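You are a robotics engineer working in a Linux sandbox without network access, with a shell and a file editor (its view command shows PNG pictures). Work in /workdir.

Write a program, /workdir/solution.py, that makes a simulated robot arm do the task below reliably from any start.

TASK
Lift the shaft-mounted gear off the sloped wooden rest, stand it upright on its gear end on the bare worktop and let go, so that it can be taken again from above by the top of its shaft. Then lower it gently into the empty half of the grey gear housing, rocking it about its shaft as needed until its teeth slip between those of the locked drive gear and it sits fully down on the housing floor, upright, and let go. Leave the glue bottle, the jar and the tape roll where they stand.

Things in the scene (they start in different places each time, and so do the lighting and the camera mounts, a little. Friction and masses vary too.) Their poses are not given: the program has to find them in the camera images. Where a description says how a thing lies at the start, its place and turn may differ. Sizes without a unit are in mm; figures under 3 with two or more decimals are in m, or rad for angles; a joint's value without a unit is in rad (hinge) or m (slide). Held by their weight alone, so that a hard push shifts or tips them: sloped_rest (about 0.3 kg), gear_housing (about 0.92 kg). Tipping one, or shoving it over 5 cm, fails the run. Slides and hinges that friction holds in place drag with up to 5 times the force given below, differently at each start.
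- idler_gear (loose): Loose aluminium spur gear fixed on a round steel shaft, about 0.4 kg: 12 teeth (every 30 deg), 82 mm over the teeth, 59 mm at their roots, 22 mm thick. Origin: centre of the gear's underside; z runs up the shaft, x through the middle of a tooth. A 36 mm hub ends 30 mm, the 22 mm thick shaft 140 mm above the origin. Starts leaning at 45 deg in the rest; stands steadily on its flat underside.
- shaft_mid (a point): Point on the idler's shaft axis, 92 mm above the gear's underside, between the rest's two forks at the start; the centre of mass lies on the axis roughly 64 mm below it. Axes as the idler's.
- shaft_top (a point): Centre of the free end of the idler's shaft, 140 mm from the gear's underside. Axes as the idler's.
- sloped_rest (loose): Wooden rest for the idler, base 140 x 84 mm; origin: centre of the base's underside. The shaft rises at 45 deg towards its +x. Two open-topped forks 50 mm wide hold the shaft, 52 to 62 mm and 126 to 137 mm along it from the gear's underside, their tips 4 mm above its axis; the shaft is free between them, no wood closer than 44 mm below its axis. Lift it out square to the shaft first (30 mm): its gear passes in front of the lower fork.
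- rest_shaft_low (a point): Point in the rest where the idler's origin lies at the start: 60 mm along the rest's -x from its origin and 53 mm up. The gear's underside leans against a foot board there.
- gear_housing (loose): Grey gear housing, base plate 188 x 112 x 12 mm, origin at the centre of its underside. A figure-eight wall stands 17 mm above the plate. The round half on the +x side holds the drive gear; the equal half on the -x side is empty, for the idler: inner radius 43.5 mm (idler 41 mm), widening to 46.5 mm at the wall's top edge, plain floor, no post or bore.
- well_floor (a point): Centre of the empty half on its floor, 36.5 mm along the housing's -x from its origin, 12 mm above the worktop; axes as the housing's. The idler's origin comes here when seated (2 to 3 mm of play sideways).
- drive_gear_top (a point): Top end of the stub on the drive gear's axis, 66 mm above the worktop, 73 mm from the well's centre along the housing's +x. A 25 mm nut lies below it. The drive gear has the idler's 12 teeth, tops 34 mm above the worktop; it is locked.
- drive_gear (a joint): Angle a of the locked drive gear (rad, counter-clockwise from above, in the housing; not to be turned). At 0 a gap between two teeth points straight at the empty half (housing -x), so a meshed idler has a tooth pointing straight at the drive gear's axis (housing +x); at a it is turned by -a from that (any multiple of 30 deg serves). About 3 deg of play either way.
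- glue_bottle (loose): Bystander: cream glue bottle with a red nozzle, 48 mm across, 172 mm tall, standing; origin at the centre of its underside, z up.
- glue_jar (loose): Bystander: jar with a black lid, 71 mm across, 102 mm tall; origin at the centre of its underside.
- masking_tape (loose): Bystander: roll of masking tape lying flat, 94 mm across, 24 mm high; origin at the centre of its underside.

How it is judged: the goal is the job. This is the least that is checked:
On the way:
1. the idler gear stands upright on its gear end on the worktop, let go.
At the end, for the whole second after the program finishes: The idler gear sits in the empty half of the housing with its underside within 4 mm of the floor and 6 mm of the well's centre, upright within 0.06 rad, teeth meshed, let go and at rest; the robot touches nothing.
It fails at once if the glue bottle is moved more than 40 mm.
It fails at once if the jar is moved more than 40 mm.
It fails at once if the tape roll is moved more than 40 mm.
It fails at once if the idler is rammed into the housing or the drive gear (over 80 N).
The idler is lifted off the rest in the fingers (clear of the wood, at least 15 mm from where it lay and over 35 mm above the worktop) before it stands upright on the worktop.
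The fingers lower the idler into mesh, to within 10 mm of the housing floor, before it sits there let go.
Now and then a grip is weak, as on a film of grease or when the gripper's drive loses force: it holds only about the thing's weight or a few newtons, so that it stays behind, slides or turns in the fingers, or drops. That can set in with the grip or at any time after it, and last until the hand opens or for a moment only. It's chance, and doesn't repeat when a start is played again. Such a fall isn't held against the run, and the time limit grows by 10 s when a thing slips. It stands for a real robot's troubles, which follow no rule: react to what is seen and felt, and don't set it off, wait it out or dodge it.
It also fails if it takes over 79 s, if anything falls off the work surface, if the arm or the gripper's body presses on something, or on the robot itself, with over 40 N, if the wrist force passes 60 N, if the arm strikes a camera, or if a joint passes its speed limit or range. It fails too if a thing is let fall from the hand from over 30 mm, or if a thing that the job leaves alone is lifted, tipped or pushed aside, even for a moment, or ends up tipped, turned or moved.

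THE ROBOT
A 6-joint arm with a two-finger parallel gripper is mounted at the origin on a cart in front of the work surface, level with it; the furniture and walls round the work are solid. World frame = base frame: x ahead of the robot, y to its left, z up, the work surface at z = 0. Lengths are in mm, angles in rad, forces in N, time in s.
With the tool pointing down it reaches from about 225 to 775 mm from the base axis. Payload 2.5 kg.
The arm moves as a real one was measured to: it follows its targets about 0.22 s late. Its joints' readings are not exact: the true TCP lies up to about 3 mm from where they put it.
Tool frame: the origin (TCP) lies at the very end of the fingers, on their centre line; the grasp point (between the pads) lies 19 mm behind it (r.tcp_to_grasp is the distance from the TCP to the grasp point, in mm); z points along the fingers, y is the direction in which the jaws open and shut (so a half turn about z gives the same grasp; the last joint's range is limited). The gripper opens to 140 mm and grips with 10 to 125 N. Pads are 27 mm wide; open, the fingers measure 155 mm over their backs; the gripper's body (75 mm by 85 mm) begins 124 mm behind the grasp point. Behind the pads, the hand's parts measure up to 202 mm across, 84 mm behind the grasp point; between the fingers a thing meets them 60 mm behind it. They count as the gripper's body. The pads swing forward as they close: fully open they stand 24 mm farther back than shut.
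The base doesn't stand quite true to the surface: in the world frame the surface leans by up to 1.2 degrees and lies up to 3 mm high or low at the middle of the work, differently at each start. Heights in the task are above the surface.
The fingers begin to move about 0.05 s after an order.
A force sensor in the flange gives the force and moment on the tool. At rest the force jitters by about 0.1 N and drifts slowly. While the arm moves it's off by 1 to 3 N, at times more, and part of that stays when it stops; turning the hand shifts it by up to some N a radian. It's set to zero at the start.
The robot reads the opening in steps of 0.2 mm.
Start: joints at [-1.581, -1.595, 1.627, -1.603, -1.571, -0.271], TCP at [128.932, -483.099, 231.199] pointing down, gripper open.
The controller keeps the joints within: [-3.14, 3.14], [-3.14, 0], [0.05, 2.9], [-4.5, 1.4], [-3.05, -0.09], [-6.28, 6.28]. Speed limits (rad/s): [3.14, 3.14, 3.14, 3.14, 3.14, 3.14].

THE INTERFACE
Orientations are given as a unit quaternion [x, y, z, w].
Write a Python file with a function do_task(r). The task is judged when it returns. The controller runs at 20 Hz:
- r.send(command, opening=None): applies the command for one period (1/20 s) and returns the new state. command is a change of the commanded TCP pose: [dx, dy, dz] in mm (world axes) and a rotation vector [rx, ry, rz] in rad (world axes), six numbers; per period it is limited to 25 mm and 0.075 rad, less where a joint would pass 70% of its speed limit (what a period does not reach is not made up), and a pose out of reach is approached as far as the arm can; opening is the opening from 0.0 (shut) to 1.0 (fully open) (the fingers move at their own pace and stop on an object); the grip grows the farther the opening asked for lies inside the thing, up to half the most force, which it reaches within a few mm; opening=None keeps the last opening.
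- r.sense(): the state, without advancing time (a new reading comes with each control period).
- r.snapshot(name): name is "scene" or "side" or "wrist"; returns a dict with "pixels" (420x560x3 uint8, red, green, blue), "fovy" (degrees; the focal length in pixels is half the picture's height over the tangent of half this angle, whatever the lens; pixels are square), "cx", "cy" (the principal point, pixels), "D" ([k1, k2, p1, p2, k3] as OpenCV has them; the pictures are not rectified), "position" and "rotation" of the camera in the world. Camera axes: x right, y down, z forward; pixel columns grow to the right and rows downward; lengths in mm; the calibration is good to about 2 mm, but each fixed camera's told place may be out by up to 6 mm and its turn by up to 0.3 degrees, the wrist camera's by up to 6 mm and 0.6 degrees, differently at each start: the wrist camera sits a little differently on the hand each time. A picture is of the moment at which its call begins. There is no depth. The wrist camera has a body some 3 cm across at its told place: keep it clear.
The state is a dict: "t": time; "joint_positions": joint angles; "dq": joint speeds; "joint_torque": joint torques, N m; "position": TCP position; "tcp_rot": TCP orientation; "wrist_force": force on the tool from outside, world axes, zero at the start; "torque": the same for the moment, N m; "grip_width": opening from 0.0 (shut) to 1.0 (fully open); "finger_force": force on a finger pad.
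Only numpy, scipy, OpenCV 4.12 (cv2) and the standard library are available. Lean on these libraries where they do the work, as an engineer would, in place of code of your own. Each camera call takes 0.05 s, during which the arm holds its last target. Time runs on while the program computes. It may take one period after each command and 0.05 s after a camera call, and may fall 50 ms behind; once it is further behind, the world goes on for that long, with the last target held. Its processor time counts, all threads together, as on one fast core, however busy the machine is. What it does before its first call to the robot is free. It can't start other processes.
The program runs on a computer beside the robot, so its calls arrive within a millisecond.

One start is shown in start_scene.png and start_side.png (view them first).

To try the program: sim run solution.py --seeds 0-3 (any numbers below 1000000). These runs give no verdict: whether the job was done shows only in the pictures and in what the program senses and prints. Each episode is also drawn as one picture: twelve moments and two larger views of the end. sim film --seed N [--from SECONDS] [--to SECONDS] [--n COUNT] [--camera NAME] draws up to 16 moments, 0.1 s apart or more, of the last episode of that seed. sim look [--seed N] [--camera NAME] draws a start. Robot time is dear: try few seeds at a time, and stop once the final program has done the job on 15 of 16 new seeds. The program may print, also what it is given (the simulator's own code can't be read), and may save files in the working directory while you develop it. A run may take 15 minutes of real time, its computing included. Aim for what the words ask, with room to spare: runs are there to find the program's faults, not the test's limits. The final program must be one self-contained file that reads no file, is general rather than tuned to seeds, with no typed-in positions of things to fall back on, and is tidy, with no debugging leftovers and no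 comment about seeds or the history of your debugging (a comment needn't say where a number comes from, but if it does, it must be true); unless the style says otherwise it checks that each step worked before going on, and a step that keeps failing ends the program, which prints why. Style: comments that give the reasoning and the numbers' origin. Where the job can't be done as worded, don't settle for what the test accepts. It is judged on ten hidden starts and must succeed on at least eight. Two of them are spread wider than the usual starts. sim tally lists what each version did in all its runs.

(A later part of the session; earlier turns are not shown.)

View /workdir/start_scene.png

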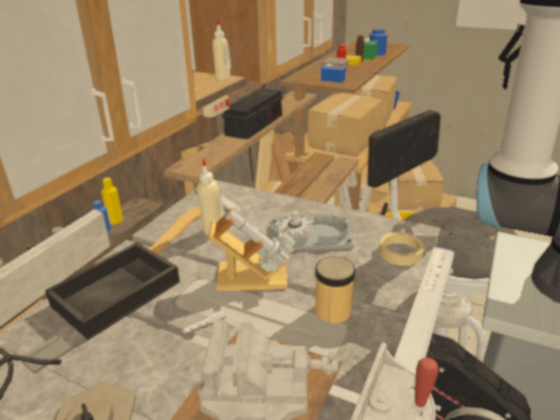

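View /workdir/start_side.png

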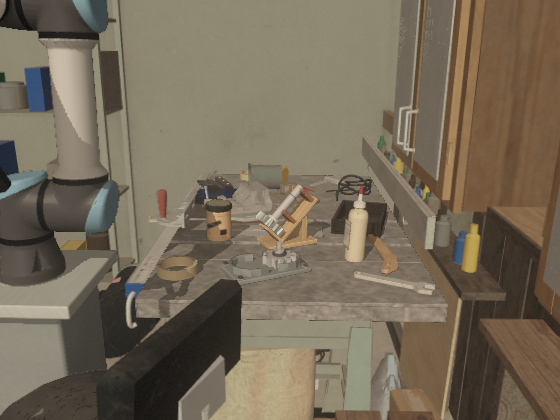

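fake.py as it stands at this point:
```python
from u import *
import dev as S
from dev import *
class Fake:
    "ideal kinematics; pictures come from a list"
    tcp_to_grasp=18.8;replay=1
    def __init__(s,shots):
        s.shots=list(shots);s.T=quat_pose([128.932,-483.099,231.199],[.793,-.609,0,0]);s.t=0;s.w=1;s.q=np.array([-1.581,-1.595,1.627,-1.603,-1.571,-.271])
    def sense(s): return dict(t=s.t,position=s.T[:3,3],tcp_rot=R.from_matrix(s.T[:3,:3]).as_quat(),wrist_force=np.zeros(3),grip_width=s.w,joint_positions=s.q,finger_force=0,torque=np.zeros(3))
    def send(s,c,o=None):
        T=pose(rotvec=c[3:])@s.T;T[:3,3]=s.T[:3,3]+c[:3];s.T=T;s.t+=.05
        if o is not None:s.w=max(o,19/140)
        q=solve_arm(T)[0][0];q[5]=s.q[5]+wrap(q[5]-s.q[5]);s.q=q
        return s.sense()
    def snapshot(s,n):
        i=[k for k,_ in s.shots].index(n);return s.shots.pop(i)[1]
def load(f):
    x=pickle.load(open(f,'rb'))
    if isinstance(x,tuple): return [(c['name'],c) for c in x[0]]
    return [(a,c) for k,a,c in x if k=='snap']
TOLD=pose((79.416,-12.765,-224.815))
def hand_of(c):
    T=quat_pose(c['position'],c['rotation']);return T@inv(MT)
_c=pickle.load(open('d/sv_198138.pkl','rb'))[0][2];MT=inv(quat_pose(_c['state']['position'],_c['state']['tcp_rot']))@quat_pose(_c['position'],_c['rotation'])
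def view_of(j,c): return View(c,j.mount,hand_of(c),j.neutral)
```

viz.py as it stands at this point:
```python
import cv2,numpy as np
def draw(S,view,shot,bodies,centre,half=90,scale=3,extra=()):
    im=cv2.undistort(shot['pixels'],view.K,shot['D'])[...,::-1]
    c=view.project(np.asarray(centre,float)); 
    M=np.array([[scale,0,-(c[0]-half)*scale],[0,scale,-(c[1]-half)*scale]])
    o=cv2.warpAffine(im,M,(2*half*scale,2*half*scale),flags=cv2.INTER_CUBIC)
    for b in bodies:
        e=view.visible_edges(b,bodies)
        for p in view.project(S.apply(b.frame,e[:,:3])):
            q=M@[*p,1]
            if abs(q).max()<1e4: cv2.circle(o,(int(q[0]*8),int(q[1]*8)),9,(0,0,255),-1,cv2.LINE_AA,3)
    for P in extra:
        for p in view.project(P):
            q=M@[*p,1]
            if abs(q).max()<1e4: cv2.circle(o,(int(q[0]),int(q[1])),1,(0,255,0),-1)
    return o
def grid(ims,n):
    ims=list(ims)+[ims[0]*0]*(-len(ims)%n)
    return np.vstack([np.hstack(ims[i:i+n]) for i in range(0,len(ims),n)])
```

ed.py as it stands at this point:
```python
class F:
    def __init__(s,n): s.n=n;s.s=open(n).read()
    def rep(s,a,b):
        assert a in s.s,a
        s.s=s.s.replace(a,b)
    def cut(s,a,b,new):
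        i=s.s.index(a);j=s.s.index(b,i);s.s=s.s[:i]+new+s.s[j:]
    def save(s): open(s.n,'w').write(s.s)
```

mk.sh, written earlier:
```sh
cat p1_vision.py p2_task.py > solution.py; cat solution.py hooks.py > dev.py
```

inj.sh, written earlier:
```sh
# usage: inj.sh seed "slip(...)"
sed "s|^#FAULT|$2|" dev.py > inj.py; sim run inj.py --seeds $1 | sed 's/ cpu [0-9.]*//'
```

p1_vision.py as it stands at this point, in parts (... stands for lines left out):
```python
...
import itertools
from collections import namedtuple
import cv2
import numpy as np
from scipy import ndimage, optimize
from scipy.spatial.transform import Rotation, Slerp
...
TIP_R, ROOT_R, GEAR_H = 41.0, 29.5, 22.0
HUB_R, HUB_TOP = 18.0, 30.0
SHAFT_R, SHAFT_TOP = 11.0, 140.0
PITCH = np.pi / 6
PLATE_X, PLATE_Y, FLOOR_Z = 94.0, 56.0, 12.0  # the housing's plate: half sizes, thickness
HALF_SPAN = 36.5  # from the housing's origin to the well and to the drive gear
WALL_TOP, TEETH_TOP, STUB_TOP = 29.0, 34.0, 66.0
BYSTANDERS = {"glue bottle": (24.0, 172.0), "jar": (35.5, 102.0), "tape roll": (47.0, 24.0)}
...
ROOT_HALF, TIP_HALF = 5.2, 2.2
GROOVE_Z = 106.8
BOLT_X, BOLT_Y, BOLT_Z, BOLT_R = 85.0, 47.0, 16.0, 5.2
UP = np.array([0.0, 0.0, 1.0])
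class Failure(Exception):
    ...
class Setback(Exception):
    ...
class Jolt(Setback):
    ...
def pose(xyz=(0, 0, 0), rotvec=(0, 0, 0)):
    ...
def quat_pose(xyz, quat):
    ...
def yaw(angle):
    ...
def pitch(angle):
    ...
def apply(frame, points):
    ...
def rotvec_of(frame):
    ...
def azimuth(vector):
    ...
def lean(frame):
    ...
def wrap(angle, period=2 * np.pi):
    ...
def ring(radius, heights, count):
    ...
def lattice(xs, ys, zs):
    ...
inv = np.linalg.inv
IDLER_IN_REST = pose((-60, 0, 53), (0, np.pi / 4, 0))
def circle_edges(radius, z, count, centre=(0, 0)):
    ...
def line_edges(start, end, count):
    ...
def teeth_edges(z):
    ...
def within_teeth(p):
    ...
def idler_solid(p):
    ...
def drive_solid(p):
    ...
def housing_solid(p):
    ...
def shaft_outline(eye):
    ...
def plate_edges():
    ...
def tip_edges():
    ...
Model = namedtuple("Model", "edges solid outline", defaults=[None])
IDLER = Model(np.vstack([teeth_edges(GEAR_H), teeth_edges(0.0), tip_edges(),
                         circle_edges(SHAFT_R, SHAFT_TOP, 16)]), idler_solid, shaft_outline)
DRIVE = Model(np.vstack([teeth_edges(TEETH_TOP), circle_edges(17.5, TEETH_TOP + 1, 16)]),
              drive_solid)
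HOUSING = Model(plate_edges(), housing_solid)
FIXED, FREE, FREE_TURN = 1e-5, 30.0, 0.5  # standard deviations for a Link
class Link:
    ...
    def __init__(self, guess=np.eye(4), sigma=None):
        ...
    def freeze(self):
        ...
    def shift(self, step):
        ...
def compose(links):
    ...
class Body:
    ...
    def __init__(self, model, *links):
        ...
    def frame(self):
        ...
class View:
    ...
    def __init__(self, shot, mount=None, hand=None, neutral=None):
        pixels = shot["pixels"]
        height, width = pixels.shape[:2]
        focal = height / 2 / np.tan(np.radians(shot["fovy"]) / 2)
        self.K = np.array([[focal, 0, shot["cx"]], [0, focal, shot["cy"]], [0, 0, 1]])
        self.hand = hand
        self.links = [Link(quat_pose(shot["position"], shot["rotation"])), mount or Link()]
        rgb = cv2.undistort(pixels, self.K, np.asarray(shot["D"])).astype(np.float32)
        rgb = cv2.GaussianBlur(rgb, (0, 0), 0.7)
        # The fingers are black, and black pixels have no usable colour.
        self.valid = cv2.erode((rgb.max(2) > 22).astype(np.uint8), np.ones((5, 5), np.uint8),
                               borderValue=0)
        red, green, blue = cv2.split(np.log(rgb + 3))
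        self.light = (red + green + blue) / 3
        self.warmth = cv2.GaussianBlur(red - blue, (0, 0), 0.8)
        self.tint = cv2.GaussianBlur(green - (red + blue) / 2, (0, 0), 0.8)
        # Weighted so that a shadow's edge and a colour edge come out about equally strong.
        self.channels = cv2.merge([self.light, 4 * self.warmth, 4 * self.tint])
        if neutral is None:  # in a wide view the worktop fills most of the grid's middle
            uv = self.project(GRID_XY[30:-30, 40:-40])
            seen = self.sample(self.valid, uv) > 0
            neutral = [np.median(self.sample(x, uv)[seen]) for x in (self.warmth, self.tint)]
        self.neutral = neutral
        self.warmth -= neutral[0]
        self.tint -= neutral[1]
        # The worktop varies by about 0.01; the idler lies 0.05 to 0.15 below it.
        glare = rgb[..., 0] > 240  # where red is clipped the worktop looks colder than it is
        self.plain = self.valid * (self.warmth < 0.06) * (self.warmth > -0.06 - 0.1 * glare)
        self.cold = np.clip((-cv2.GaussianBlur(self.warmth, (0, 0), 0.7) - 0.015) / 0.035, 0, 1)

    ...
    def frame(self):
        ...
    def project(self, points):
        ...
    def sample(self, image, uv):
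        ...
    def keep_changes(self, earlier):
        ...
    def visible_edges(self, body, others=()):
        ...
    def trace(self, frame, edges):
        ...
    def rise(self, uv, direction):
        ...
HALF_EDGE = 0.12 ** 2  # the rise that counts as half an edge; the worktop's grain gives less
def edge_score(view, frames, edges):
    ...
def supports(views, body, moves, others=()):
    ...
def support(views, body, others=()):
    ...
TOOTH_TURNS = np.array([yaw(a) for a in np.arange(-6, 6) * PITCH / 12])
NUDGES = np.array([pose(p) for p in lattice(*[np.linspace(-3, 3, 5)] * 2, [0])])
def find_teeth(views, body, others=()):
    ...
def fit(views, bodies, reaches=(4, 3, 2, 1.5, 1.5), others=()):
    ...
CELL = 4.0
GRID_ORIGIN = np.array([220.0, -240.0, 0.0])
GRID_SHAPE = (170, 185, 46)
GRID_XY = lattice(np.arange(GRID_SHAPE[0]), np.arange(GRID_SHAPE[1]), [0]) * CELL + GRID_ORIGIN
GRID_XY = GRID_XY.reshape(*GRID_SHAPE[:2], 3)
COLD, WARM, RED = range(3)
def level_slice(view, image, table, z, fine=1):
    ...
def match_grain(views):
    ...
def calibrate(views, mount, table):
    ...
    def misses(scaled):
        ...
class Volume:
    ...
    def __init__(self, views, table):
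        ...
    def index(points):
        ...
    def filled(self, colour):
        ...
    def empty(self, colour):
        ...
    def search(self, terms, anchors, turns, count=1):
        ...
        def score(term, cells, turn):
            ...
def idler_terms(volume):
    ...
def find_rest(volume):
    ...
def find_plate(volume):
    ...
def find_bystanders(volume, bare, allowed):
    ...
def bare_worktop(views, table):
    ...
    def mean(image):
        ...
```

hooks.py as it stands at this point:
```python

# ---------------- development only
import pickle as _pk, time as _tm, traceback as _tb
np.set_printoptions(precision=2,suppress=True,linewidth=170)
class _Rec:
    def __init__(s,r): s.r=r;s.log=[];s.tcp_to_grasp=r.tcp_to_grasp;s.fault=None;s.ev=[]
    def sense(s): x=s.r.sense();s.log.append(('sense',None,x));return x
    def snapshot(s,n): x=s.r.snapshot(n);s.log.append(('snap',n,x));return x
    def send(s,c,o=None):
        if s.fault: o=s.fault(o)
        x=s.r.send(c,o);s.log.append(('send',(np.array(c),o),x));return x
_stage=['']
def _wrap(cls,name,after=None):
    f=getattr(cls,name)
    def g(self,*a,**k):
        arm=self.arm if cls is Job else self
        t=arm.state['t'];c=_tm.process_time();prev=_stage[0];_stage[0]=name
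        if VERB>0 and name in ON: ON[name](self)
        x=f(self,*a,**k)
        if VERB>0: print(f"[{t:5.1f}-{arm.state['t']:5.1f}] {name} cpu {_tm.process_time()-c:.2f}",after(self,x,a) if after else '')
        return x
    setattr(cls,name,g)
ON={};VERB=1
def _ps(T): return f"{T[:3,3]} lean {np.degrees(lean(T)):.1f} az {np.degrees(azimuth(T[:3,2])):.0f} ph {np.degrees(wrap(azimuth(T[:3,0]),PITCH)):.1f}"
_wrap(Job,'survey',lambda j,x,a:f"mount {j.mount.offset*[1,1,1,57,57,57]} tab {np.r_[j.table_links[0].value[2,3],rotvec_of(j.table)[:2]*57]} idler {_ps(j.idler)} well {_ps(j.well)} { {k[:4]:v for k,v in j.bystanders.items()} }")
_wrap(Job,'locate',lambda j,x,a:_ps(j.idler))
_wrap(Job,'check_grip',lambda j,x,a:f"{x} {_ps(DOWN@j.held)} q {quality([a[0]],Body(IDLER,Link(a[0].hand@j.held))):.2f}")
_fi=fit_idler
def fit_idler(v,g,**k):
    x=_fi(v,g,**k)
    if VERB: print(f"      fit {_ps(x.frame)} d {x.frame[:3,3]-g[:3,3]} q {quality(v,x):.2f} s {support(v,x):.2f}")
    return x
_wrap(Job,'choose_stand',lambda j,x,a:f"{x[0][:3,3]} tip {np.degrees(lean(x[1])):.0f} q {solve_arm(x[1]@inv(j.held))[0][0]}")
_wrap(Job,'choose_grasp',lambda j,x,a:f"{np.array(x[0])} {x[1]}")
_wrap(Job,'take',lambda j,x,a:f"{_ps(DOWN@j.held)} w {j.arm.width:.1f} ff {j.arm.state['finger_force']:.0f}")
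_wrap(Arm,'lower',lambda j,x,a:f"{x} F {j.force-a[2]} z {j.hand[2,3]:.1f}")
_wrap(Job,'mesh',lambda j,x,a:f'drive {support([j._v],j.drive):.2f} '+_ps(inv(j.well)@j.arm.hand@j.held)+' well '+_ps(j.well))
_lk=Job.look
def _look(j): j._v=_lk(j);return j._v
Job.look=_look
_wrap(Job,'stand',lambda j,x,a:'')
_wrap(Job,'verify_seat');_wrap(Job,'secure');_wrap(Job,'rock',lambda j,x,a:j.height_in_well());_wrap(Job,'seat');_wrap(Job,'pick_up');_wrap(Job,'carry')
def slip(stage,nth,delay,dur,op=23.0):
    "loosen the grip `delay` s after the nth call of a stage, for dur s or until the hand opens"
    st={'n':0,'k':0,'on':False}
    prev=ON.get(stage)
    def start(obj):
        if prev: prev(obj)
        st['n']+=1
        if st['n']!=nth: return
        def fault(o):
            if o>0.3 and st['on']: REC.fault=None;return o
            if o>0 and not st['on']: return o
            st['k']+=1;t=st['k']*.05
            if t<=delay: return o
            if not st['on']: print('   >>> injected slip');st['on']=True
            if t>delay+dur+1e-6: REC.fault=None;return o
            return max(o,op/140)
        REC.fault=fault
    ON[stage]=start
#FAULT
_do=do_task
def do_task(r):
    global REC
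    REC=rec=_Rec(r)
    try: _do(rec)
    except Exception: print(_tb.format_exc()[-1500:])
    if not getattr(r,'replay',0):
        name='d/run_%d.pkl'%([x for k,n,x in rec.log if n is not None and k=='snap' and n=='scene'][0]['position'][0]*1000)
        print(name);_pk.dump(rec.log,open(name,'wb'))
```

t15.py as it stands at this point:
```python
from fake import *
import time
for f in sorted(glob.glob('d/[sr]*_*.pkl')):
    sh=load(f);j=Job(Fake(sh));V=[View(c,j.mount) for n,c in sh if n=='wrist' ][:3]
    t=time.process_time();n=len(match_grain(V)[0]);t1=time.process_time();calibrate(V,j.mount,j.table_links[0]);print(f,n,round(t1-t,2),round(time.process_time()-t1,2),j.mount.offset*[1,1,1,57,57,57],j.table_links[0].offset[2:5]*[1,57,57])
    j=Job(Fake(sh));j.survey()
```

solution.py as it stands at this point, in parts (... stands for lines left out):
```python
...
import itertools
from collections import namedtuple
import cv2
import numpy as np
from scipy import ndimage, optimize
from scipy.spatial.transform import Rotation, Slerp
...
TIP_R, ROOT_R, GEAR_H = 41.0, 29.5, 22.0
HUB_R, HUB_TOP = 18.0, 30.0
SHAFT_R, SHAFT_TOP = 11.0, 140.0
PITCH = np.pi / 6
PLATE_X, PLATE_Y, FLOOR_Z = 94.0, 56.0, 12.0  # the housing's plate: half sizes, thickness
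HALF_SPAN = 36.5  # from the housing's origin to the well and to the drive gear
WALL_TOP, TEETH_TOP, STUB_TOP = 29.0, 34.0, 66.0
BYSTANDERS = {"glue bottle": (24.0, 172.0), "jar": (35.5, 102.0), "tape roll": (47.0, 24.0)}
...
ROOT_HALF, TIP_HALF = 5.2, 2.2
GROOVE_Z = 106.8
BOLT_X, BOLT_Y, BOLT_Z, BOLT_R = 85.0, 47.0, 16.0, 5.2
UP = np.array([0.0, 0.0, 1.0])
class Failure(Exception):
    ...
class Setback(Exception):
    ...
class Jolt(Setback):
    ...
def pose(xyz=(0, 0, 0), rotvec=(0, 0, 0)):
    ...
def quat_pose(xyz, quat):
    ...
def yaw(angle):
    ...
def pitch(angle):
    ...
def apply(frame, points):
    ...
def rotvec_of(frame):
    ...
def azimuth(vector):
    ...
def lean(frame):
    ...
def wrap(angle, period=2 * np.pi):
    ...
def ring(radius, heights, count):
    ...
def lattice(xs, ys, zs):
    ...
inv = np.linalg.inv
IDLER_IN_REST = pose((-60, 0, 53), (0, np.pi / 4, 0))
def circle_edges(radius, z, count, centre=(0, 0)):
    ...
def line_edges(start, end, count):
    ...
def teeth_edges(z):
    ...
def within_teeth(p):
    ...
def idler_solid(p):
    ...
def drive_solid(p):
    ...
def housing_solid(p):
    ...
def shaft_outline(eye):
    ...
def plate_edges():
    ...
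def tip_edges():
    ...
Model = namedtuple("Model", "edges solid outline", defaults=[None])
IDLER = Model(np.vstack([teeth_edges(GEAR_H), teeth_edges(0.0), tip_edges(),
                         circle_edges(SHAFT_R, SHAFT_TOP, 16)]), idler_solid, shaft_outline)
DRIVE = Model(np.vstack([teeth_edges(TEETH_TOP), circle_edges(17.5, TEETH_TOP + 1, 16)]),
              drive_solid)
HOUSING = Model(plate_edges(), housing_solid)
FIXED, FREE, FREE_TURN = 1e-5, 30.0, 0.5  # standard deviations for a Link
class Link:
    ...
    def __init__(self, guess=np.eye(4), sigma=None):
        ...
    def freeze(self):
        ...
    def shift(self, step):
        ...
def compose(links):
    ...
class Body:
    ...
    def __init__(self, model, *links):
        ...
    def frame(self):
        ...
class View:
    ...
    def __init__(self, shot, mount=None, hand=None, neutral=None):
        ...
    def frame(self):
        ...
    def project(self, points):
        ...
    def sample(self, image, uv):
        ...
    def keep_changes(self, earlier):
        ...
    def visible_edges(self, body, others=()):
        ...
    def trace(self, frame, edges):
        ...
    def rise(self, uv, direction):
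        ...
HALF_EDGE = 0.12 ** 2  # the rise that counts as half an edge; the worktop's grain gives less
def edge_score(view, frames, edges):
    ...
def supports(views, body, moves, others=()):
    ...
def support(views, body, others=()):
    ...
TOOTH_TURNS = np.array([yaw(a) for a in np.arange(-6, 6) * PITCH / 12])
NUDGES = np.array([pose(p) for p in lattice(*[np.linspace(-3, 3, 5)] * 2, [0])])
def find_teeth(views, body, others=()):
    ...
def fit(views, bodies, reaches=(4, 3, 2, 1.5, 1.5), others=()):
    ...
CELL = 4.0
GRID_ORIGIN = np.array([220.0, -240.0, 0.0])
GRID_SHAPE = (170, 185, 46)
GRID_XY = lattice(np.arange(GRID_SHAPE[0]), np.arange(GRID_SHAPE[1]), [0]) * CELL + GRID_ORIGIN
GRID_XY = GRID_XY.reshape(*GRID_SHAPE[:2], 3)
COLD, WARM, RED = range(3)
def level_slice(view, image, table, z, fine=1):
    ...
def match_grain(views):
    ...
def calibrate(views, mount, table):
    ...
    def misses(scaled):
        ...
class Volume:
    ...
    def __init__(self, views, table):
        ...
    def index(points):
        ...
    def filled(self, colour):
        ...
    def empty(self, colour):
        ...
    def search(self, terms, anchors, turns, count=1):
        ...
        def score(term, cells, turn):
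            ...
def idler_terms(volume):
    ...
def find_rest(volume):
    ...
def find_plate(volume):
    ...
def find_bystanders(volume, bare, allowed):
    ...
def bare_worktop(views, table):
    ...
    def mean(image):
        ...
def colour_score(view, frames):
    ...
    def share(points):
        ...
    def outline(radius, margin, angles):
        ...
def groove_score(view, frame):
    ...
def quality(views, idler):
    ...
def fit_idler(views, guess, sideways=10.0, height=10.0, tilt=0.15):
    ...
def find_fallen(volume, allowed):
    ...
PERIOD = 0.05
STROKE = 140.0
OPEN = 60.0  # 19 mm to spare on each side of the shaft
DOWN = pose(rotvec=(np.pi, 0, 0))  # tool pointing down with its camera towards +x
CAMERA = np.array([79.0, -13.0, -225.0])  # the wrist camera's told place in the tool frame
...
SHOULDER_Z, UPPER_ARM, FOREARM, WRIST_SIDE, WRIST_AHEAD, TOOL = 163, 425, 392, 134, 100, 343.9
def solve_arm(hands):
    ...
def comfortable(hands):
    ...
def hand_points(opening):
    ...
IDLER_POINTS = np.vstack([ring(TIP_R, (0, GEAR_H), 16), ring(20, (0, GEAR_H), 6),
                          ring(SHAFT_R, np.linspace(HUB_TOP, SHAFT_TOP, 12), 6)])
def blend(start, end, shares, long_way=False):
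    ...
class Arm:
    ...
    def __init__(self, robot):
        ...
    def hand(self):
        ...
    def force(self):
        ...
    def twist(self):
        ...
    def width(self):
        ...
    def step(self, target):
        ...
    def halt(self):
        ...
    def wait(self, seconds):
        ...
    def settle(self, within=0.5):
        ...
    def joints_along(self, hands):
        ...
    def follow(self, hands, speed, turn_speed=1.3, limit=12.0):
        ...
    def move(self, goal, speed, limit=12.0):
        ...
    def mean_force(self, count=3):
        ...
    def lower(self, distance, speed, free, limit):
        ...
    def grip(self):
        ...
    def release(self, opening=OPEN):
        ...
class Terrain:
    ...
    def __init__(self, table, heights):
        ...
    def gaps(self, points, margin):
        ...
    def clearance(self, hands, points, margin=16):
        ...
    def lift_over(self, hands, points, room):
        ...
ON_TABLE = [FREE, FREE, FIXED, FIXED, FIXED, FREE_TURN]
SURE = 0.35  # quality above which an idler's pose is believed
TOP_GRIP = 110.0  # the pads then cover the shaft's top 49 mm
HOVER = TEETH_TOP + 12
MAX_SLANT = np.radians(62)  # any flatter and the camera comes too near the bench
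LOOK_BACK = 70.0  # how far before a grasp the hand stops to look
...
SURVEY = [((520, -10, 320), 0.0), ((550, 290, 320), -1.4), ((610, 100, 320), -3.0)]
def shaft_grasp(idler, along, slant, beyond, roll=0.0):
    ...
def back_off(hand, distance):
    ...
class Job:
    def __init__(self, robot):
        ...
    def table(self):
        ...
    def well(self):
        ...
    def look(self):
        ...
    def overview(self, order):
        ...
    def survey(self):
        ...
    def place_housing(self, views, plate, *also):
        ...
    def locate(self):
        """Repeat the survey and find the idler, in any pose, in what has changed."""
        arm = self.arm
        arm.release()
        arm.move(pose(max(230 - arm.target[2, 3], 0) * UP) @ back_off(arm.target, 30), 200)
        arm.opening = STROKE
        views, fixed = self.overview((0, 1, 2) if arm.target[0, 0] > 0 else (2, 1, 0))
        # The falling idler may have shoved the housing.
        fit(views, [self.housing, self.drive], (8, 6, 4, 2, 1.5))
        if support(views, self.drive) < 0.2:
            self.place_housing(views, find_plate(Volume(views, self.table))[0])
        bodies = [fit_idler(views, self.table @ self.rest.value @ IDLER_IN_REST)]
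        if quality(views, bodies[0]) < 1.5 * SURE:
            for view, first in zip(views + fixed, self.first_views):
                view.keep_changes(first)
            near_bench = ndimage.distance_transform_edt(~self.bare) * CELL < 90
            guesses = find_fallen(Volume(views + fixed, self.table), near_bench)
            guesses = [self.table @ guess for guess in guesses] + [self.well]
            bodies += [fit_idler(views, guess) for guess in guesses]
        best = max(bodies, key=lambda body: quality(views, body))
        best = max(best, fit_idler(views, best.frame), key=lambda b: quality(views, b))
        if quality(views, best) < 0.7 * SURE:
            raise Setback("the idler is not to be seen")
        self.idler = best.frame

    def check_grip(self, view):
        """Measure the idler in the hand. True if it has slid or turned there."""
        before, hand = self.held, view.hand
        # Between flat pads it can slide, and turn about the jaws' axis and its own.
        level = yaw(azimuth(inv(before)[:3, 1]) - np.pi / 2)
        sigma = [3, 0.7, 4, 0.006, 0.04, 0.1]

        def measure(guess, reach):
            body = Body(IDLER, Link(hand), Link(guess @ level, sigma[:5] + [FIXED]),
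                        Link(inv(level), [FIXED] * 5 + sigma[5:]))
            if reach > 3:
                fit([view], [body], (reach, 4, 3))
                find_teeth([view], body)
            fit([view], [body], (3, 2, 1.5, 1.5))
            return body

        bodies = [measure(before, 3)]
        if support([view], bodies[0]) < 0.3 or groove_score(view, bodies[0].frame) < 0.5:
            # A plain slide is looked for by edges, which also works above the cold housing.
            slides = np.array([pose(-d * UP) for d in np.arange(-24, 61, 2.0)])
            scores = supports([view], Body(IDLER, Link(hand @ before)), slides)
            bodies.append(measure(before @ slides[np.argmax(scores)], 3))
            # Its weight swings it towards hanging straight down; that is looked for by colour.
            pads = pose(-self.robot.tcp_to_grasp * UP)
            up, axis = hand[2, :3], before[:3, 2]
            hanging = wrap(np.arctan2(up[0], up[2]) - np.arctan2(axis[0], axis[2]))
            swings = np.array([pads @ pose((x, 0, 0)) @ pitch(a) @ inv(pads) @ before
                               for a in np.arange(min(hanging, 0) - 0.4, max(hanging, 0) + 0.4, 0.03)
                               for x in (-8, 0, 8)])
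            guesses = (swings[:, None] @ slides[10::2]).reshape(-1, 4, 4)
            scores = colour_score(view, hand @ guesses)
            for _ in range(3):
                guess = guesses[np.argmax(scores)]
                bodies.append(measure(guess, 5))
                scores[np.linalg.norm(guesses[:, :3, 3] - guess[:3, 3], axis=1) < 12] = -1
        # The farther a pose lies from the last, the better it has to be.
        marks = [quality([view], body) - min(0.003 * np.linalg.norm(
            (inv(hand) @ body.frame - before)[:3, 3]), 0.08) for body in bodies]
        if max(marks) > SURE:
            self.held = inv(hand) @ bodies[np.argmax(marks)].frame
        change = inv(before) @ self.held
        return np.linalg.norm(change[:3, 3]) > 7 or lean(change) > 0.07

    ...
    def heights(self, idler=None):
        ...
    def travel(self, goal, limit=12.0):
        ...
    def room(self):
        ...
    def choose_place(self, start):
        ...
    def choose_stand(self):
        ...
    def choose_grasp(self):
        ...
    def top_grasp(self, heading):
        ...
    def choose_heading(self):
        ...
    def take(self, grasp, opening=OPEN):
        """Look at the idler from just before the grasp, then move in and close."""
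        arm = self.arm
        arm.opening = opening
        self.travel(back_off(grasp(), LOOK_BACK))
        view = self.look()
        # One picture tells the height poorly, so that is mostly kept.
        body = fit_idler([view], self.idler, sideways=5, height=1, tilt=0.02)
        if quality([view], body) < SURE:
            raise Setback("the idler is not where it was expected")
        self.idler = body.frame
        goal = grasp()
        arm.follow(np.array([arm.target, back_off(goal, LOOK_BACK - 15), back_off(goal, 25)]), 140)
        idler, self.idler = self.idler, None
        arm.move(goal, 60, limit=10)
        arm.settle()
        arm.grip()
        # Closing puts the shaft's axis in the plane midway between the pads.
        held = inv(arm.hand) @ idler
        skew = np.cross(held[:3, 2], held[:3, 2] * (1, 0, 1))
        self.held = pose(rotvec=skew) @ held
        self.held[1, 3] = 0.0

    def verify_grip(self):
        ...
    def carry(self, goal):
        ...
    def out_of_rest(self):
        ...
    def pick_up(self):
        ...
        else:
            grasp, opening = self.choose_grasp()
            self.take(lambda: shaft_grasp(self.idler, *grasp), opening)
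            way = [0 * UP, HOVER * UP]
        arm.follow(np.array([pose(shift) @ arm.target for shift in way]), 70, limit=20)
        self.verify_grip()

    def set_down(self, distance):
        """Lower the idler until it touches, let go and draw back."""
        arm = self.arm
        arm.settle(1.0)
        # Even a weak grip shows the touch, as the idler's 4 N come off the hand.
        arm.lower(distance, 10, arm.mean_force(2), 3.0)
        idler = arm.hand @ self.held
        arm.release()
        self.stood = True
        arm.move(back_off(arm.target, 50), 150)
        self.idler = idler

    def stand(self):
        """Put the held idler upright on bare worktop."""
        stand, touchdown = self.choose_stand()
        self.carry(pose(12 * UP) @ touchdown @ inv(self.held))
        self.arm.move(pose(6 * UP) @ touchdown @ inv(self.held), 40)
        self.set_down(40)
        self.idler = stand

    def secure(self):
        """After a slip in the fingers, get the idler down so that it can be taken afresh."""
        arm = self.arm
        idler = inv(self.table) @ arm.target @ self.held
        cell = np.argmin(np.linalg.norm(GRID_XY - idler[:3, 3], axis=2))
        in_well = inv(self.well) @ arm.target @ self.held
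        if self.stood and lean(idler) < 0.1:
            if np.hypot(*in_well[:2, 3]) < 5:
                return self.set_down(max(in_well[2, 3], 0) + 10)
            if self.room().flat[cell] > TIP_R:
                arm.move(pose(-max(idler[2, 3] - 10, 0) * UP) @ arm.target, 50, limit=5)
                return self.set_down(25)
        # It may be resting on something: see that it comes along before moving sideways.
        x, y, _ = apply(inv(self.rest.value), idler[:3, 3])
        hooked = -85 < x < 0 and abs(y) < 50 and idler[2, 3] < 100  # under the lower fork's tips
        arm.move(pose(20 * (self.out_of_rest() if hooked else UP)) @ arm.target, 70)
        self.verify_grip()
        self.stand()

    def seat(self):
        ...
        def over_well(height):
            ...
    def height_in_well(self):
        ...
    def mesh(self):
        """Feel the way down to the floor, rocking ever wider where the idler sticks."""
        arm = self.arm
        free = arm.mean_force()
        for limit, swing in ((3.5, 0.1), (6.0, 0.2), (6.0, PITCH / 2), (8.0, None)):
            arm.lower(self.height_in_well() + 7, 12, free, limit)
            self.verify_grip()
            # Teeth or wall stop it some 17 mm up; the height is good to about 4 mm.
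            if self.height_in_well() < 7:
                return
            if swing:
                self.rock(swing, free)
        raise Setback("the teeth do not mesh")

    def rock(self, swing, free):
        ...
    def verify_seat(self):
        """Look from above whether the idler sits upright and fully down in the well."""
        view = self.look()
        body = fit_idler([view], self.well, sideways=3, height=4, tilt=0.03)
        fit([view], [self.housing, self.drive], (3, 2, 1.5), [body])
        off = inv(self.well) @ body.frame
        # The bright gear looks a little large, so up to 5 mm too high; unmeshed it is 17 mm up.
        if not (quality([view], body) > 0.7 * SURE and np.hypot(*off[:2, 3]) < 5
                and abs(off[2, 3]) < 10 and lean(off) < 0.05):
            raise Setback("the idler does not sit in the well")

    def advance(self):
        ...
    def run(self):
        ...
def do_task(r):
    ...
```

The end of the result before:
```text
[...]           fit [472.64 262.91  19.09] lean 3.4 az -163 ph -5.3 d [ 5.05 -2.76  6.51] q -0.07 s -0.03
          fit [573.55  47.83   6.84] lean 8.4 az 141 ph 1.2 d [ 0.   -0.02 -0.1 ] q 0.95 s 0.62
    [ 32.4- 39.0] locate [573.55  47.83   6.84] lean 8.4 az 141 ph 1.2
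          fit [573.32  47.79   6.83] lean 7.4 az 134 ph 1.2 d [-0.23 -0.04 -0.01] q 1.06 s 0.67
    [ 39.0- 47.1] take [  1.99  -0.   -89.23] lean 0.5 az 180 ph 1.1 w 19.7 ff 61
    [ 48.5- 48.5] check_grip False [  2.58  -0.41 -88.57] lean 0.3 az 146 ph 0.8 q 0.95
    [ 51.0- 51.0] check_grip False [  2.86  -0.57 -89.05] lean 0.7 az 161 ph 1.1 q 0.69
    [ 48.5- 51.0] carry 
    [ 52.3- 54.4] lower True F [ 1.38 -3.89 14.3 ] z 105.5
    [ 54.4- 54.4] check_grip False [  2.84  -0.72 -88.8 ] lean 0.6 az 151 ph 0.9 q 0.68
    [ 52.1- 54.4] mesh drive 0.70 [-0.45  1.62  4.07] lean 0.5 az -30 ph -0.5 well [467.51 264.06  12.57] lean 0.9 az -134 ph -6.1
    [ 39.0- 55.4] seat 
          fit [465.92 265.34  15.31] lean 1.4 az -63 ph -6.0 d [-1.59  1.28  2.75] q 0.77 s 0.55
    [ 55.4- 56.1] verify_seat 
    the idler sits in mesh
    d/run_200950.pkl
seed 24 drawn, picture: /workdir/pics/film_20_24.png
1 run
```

```bash
cd /workdir; cat > t16.py <<'E'
from fake import *
import viz
S.VERB=0
ims=[]
for f in ['d/run_598032.pkl','d/run_598035.pkl','d/run_598037.pkl','d/run_598039.pkl','d/run_598041.pkl','d/run_194170.pkl','d/run_216344.pkl','d/run_200950.pkl']:
    sh=load(f);j=Job(Fake(sh));j.survey();c=[c for n,c in sh if n=='wrist'][-1];o=[]
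    for mode in (0,1,2):
        v=view_of(j,c)
        I=np.exp(v.light)
        if mode==1: v.channels[...,0]=np.sqrt(I)/5
        if mode==2: B=cv2.GaussianBlur(I,(0,0),3);v.channels[...,0]=I/B+np.log(B)
        b=fit_idler([v],j.well,sideways=3,height=10,tilt=.03)
        h=Body(HOUSING,Link(j.housing.frame,[5,5,10,1e-5,1e-5,.1]));d=Body(DRIVE,Link(j.drive.frame,[5,5,10,1e-5,1e-5,.1]));fit([v],[h,d],others=[b])
        o.append([(inv(j.well)@b.frame)[2,3],h.links[0].offset[2],d.links[0].offset[2]])
    print(f,*np.array(o))
    ims.append(viz.draw(S,v,c,[b,d],j.well[:3,3]+[30,0,20],half=60,scale=4))
cv2.imwrite('m.png',viz.grid(ims,4))
E
python3 t16.py
```

View /workdir/m.png

```text
d/run_598032.pkl [ 4.81 -2.57  1.28] [ 2.86 -2.81 -1.27] [ 2.15 -2.76 -1.31]
d/run_598035.pkl [ 5.32 -0.94 -2.9 ] [ 2.82 -0.85 -5.85] [ 2.87 -0.86 -5.98]
d/run_598037.pkl [ 3.86 -3.99  1.51] [ 2.09 -3.84 -0.76] [ 2.   -4.07 -0.77]
d/run_598039.pkl [ 2.11 -3.56 -0.86] [-0.11 -3.55 -2.74] [-0.57 -4.21 -2.31]
d/run_598041.pkl [ 3.5  -1.39 -1.17] [ 0.29 -1.32 -2.78] [ 0.9  -1.42 -1.99]
d/run_194170.pkl [ 2.54 -1.88 -1.7 ] [ 1.39 -2.01 -4.09] [-0.37 -2.2  -3.23]
d/run_216344.pkl [ 4.43 -0.35 -0.46] [ 2.09  0.27 -2.43] [ 1.84 -0.26 -2.32]
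d/run_200950.pkl [ 5.52 -1.98 -0.87] [ 2.76 -2.47 -3.24] [ 2.32 -1.84 -2.99]
```

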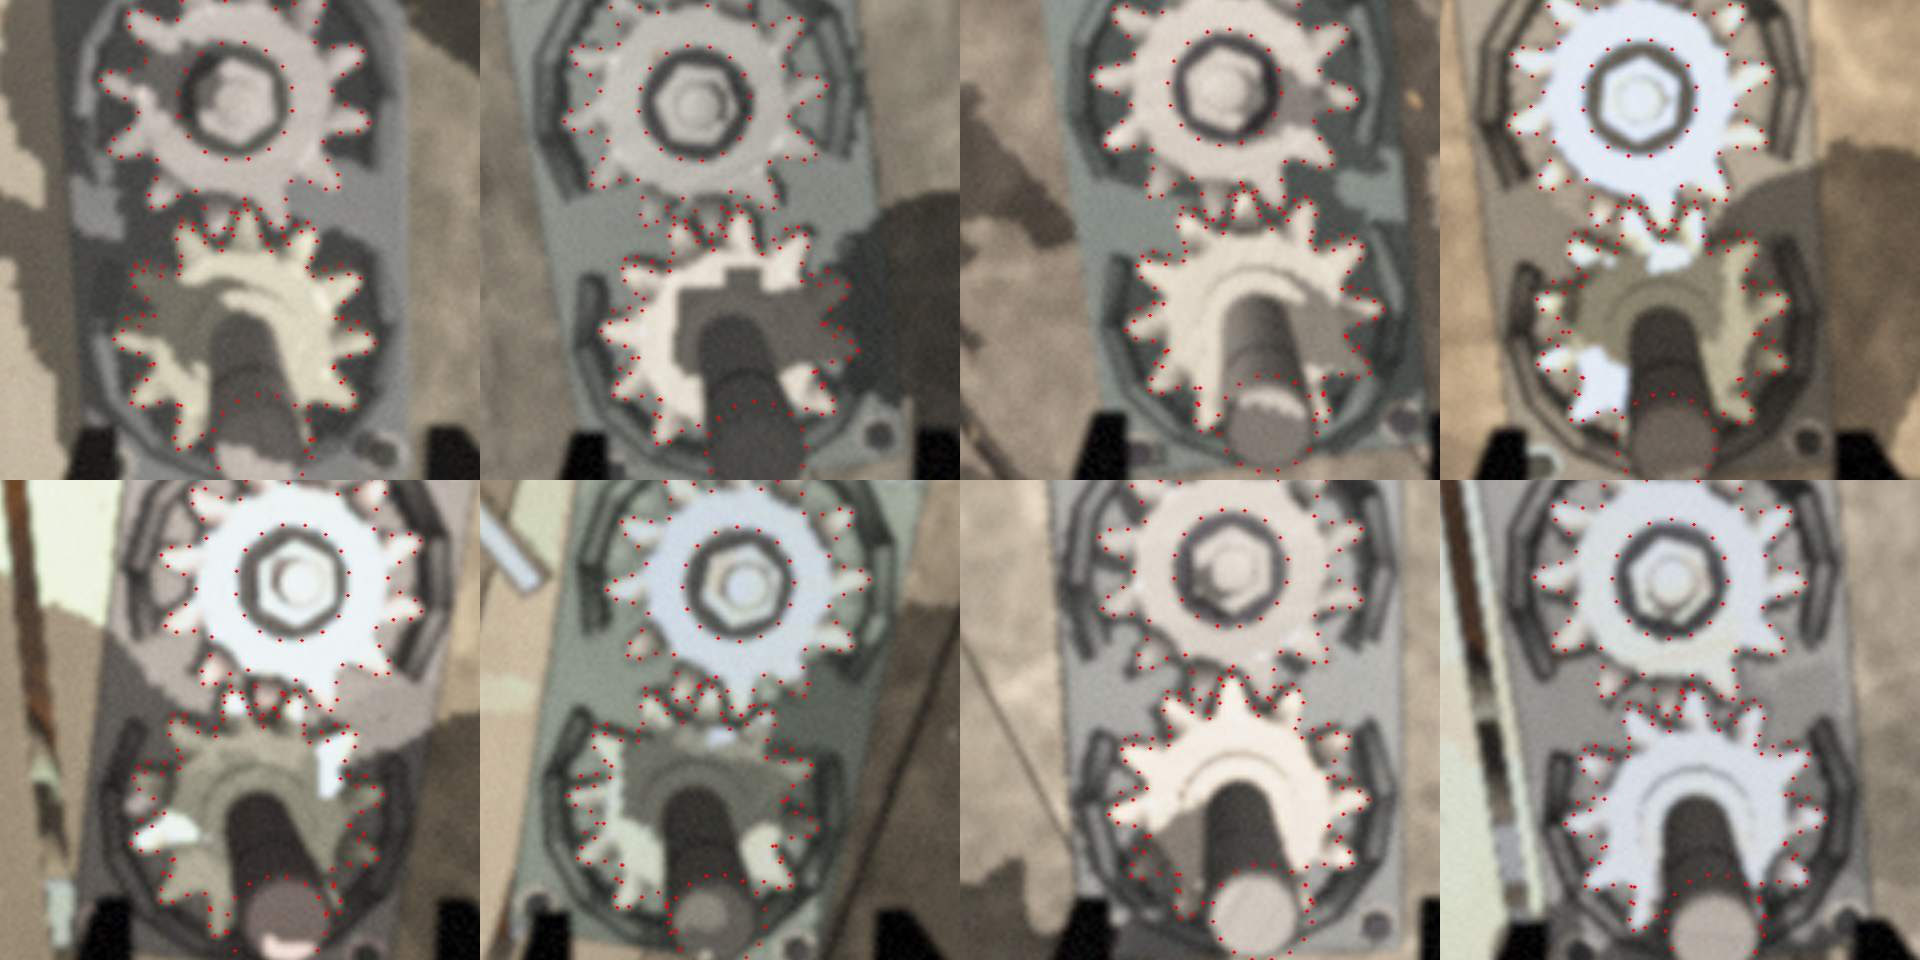

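```bash
cd /workdir; python3 - <<'E'
from ed import F
f=F('p1_vision.py')
f.rep('''        # Weighted so that a shadow's edge and a colour edge come out about equally strong.
        self.channels = cv2.merge([self.light, 4''','''        # Logarithmic at large, to see into shadows, but linear across an edge, because the
        # logarithm would move each edge towards its dark side.
        linear = np.exp(self.light)
        ambient = cv2.GaussianBlur(linear, (0, 0), 3)
        # Weighted so that a shadow's edge and a colour edge come out about equally strong.
        self.channels = cv2.merge([np.log(ambient) + linear / ambient, 4''')
f.save()
f=F('p2_task.py')
f.cut("        sigma = [3, 0.7, 4","            # A plain slide",'''        from_above = before[2, 2] < -0.98

        def measure(guess, reach, slide=4.0, swing=0.04):
            body = Body(IDLER, Link(hand), Link(guess @ level, [3, 0.7, slide, 0.004, swing, FIXED]),
                        Link(inv(level), [FIXED] * 5 + [0.1]))
            if reach > 3:
                fit([view], [body], (reach, 4, 3))
                find_teeth([view], body)
            fit([view], [body], (3, 2, 1.5, 1.5))
            return body

        # Seen along its shaft, its distance is poorly told by its size; the groove shows a slide.
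        bodies = [measure(before, 3, 0.1, 0.003) if from_above else measure(before, 3)]
        if (support([view], bodies[0]) < (0.15 if from_above else 0.3)
                or groove_score(view, bodies[0].frame) < 0.5):
''')
f.rep("        self.idler = best.frame\n","        self.idler = self.at_rest(best.frame)\n")
f.rep('''    def check_grip(self''','''    def at_rest(self, idler):
        """Correct a measured height: upright and near the worktop or the floor, it is on it."""
        in_well = (inv(self.well) @ idler)[:3, 3]
        gap = in_well[2] if np.hypot(*in_well[:2]) < 6 else (inv(self.table) @ idler)[2, 3]
        return pose(-gap * UP) @ idler if lean(idler) < 0.06 and abs(gap) < 9 else idler

    def check_grip(self''')
f.rep("height=1, tilt=0.02","height=0.5, tilt=0.02")
f.cut("    def set_down(self","    def secure",'''    def touch_down(self, distance):
        """Lower until the idler's 4 N come off the hand, which even a weak grip shows."""
        self.arm.settle(1.0)
        return self.arm.lower(distance, 10, self.arm.mean_force(2), 3.0)

    def let_go(self, idler):
        self.arm.release()
        self.stood = True
        self.arm.move(back_off(self.arm.target, 50), 150)
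        self.idler = self.at_rest(idler)

    def stand(self):
        """Put the held idler upright on bare worktop and let go."""
        stand, touchdown = self.choose_stand()
        self.carry(pose(12 * UP) @ touchdown @ inv(self.held))
        self.arm.move(pose(6 * UP) @ touchdown @ inv(self.held), 40)
        if not self.touch_down(30):
            self.verify_grip()
            raise Setback("the idler does not touch the worktop")
        self.let_go(stand)

''')
f.cut("        if self.stood and lean(idler) < 0.1:","        # It may be resting",'''        over_well = np.hypot(*in_well[:2, 3]) < 5
        if self.stood and lean(idler) < 0.1 and (over_well or self.room().flat[cell] > TIP_R):
            # No touch is felt if it has slid all the way down already.
            self.touch_down(max(in_well[2, 3] if over_well else idler[2, 3], 0) + 6)
            self.check_grip(self.look())
            return self.let_go(arm.hand @ self.held)
''')
f.rep("""some 17 mm up; the height is good to about 4 mm.
            if self.height_in_well() < 7:""","""14 to 22 mm up; the height is good to about 3 mm.
            if self.height_in_well() < 8:""")
f.rep("# The bright gear looks a little large, so up to 5 mm too high; unmeshed it is 17 mm up.","# From one picture its height is good to about 6 mm; unmeshed it would be 17 mm up.")
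f.rep("abs(off[2, 3]) < 10","abs(off[2, 3]) < 11")
f.save()
f=F('hooks.py')
f.rep("#FAULT","""def misaim(dx,dy,deg):
    "spoil the alignment once, just before the descent"
    def go(j):
        del ON['mesh'];a=j.arm;a.move(pose((dx,dy,0))@a.target@j.held@yaw(np.radians(deg))@inv(j.held),30);a.settle()
    ON['mesh']=go
#FAULT""")
f.rep("            return max(o,op/140)","            if REC.r.sense()['finger_force']<.01 and abs(REC.r.sense()['grip_width']*140-op)<.3 and op<22: REC.fault=None;return o\n            return max(o,op/140)")
f.save()
E
sh mk.sh; OPENBLAS_NUM_THREADS=1 python3 t14.py 3 'd/[sr]*_*.pkl' | grep -E "BAD|FAIL"; sh inj.sh 23 "misaim(0,0,13)" | tail -n +14; sh inj.sh 25 "misaim(3,-4,-8)"| tail -n +14;  sh inj.sh 26 "slip('mesh',1,0.3,2.0,22.6)"| tail -n +14
```

```text
d/sv_191576.pkl 2 BAD g [1.   1.04 1.04] d [  0.3    0.03   0.06   0.06   0.09   0.     4.   -12.     0.     0.     0.  ] q 0.81 drive 0.73 stand [596.01  48.  ] bare 0.42
d/sv_209198.pkl 1 BAD g [0.99 0.97 0.91] d [ 0.2   0.02 -0.11 -0.06 -0.05  0.    0.   12.    0.    0.    4.  ] q 0.56 drive 0.50 stand [492.01  31.99] bare 0.40
          fit [410.89 153.06   1.39] lean 0.5 az 25 ph -7.7 d [-1.11  1.06  0.09] q 1.05 s 0.66
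    [ 15.8- 21.4] take [ -0.18  -0.   -91.42] lean 0.0 az -0 ph 14.6 w 19.9 ff 61
    [ 22.4- 22.4] check_grip False [  0.09   0.32 -91.42] lean 0.0 az 6 ph 15.0 q 0.86
    [ 23.9- 23.9] check_grip False [ -0.03   0.43 -91.41] lean 0.0 az -64 ph 14.7 q 0.72
    [ 22.4- 23.9] carry 
    [ 26.2- 27.0] lower True F [-4.41  1.48 11.89] z 127.2
    [ 27.0- 27.0] check_grip False [  0.09   0.43 -91.4 ] lean 0.0 az -38 ph 14.9 q 0.72
    [ 27.0- 28.6] rock 21.378975879423066
    [ 28.6- 28.8] lower True F [-2.13 -2.    8.22] z 127.2
    [ 29.0- 29.0] check_grip False [  0.28   0.35 -91.4 ] lean 0.0 az -31 ph 14.6 q 0.72
    [ 29.0- 30.4] rock 21.430839955610054
    [ 30.4- 30.6] lower True F [-1.48  4.21 12.42] z 127.0
    [ 30.6- 30.6] check_grip False [  0.51   0.63 -91.39] lean 0.1 az -155 ph -14.8 q 0.74
    [ 30.6- 32.4] rock 21.051886384441374
    [ 32.4- 34.3] lower True F [-0.29 -0.21 19.44] z 106.5
    [ 34.3- 34.3] check_grip False [ -0.73   0.31 -91.39] lean 0.1 az -50 ph 14.9 q 0.70
    [ 25.0- 34.3] mesh drive 0.81 [-0.78  1.17  0.71] lean 0.1 az -127 ph 1.9 well [521.78  82.13  14.44] lean 0.5 az 152 ph -7.8
    [ 15.8- 35.4] seat 
          fit [520.99  83.48  17.95] lean 0.7 az 4 ph -5.8 d [-0.79  1.35  3.51] q 0.86 s 0.65
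    [ 35.4- 35.6] verify_seat 
    the idler sits in mesh
    d/run_200899.pkl
seed 23 drawn, picture: /workdir/pics/film_21_23.png
1 run
          fit [377.76 168.57   4.41] lean 1.9 az -13 ph -14.0 d [-2.27  0.57 -0.02] q 1.06 s 0.61
    [ 15.8- 20.1] take [ -0.23  -0.   -91.48] lean 0.0 az 0 ph -6.4 w 19.7 ff 61
    [ 21.2- 21.2] check_grip False [  0.07  -0.22 -91.48] lean 0.0 az 52 ph -6.3 q 0.78
    [ 22.7- 22.7] check_grip False [  0.7    0.09 -91.48] lean 0.0 az 75 ph -10.1 q 0.74
    [ 21.2- 22.7] carry 
    [ 25.1- 25.7] lower True F [-5.55  0.07 17.38] z 129.4
    [ 25.7- 25.7] check_grip False [  0.6    0.14 -91.49] lean 0.1 az 32 ph -10.3 q 0.70
    [ 25.7- 27.3] rock 23.573531956618936
    [ 27.3- 27.5] lower True F [-1.9  -2.07  9.31] z 129.4
    [ 27.7- 27.7] check_grip False [  0.93   0.05 -91.49] lean 0.1 az 34 ph -10.7 q 0.70
    [ 27.7- 30.9] rock 23.46843900570954
    [ 30.9- 31.1] lower True F [-1.81 -2.12  9.69] z 129.3
    [ 31.3- 31.3] check_grip False [  1.02   0.09 -91.49] lean 0.1 az 47 ph -10.9 q 0.70
    [ 31.3- 35.1] rock 21.829300769169862
    [ 35.1- 35.8] lower True F [-2.14  3.08 14.14] z 121.6
    [ 35.8- 35.8] check_grip False [  0.17   0.02 -91.5 ] lean 0.1 az 19 ph -11.0 q 0.71
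    35.8 s: the teeth do not mesh
    [ 36.0- 36.3] lower True F [-2.03  0.42  7.49] z 121.2
    [ 36.3- 36.3] check_grip False [  0.07  -0.01 -91.5 ] lean 0.2 az 17 ph -11.0 q 0.71
    [ 35.8- 37.2] secure 
          fit [498.39  72.76  29.65] lean 3.5 az -5 ph -8.0 d [ 1.32  3.1  -0.11] q 0.65 s 0.56
    [ 37.2- 40.4] take [ -0.08  -0.   -91.33] lean 0.0 az -0 ph -0.2 w 20.6 ff 19
    [ 41.1- 41.1] check_grip True [  -1.12   -0.17 -128.75] lean 2.4 az 179 ph -0.3 q 0.65
    41.1 s: the idler has moved in the fingers
    [ 41.3- 41.5] lower True F [-0.15  0.02  3.64] z 140.3
    [ 41.5- 41.5] check_grip False [  -1.1    -0.23 -128.75] lean 2.4 az 178 ph -0.4 q 0.66
    [ 41.1- 42.4] secure 
          fit [495.44  72.72  14.48] lean 1.9 az -6 ph -8.3 d [0.41 0.04 0.04] q 0.86 s 0.62
    [ 42.4- 45.4] take [ -0.14  -0.   -91.45] lean 0.0 az -0 ph -0.6 w 19.7 ff 61
    [ 46.3- 46.3] check_grip False [  0.34  -0.1  -91.44] lean 0.0 az 61 ph -0.4 q 0.71
    [ 47.0- 47.0] check_grip False [  0.27  -0.13 -91.44] lean 0.1 az 126 ph -0.4 q 0.71
    [ 46.3- 47.0] carry 
    [ 48.3- 50.8] lower True F [-0.39 -0.13 13.26] z 105.9
    [ 50.8- 50.8] check_grip False [ -0.29  -0.12 -91.44] lean 0.1 az 106 ph -0.2 q 0.67
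    [ 48.1- 50.8] mesh drive 0.83 [0.2  0.02 0.07] lean 0.0 az 100 ph 0.2 well [494.99  73.52  14.44] lean 1.0 az 3 ph -11.2
    [ 42.4- 51.9] seat 
          fit [494.95  73.92  16.65] lean 3.5 az -7 ph -11.5 d [-0.04  0.4   2.21] q 0.69 s 0.60
    [ 51.9- 52.2] verify_seat 
    the idler sits in mesh
    d/run_209508.pkl
seed 25 drawn, picture: /workdir/pics/film_22_25.png
1 run
          fit [503.63 119.91   0.16] lean 0.9 az 26 ph -14.1 d [-4.37 -0.09  0.  ] q 0.99 s 0.59
    [ 17.5- 21.1] take [ -0.16  -0.   -91.45] lean 0.0 az -0 ph 4.1 w 19.7 ff 61
    [ 22.1- 22.1] check_grip False [ -0.11   0.02 -91.45] lean 0.0 az 53 ph 4.3 q 0.89
    [ 23.6- 23.6] check_grip False [ -0.19  -0.07 -91.45] lean 0.0 az 51 ph 4.3 q 0.70
    [ 22.1- 23.6] carry 
       >>> injected slip
    [ 24.9- 25.2] lower True F [-0.36 -0.17  5.04] z 130.9
    [ 25.2- 25.2] check_grip True [  -0.32    0.21 -109.08] lean 0.4 az 9 ph 4.7 q 0.50
    25.2 s: the idler has moved in the fingers
    [ 25.3- 26.9] lower False F [-0.14  0.12  1.15] z 117.1
    [ 27.0- 27.0] check_grip False [  -0.97    0.23 -109.07] lean 0.4 az 6 ph 3.7 q 0.66
    [ 25.2- 27.9] secure 
          fit [559.83 -17.84  12.39] lean 0.9 az 13 ph -8.6 d [ 0.74  1.16 -0.01] q 0.76 s 0.55
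    [ 27.9- 31.0] take [ -0.1   -0.   -91.44] lean 0.0 az -0 ph 9.5 w 19.7 ff 61
    [ 31.9- 31.9] check_grip False [  0.02  -0.13 -91.44] lean 0.0 az 120 ph 9.6 q 0.66
    [ 32.4- 32.4] check_grip False [  0.05  -0.07 -91.44] lean 0.0 az 139 ph 9.4 q 0.67
    [ 31.9- 32.4] carry 
    [ 33.7- 36.2] lower True F [-0.61  2.11 12.64] z 103.8
    [ 36.2- 36.2] check_grip False [ -0.42   0.03 -91.44] lean 0.0 az 86 ph 9.5 q 0.64
    [ 33.5- 36.2] mesh drive 0.64 [-0.15  0.26 -0.  ] lean 0.0 az 13 ph 0.1 well [560.19 -18.98  12.4 ] lean 0.2 az 43 ph -8.3
    [ 27.9- 37.3] seat 
          fit [560.15 -18.07  12.82] lean 0.9 az -60 ph -8.4 d [-0.04  0.91  0.42] q 0.73 s 0.56
    [ 37.3- 37.6] verify_seat 
    the idler sits in mesh
    d/run_197635.pkl
seed 26 drawn, picture: /workdir/pics/film_23_26.png
1 run
```

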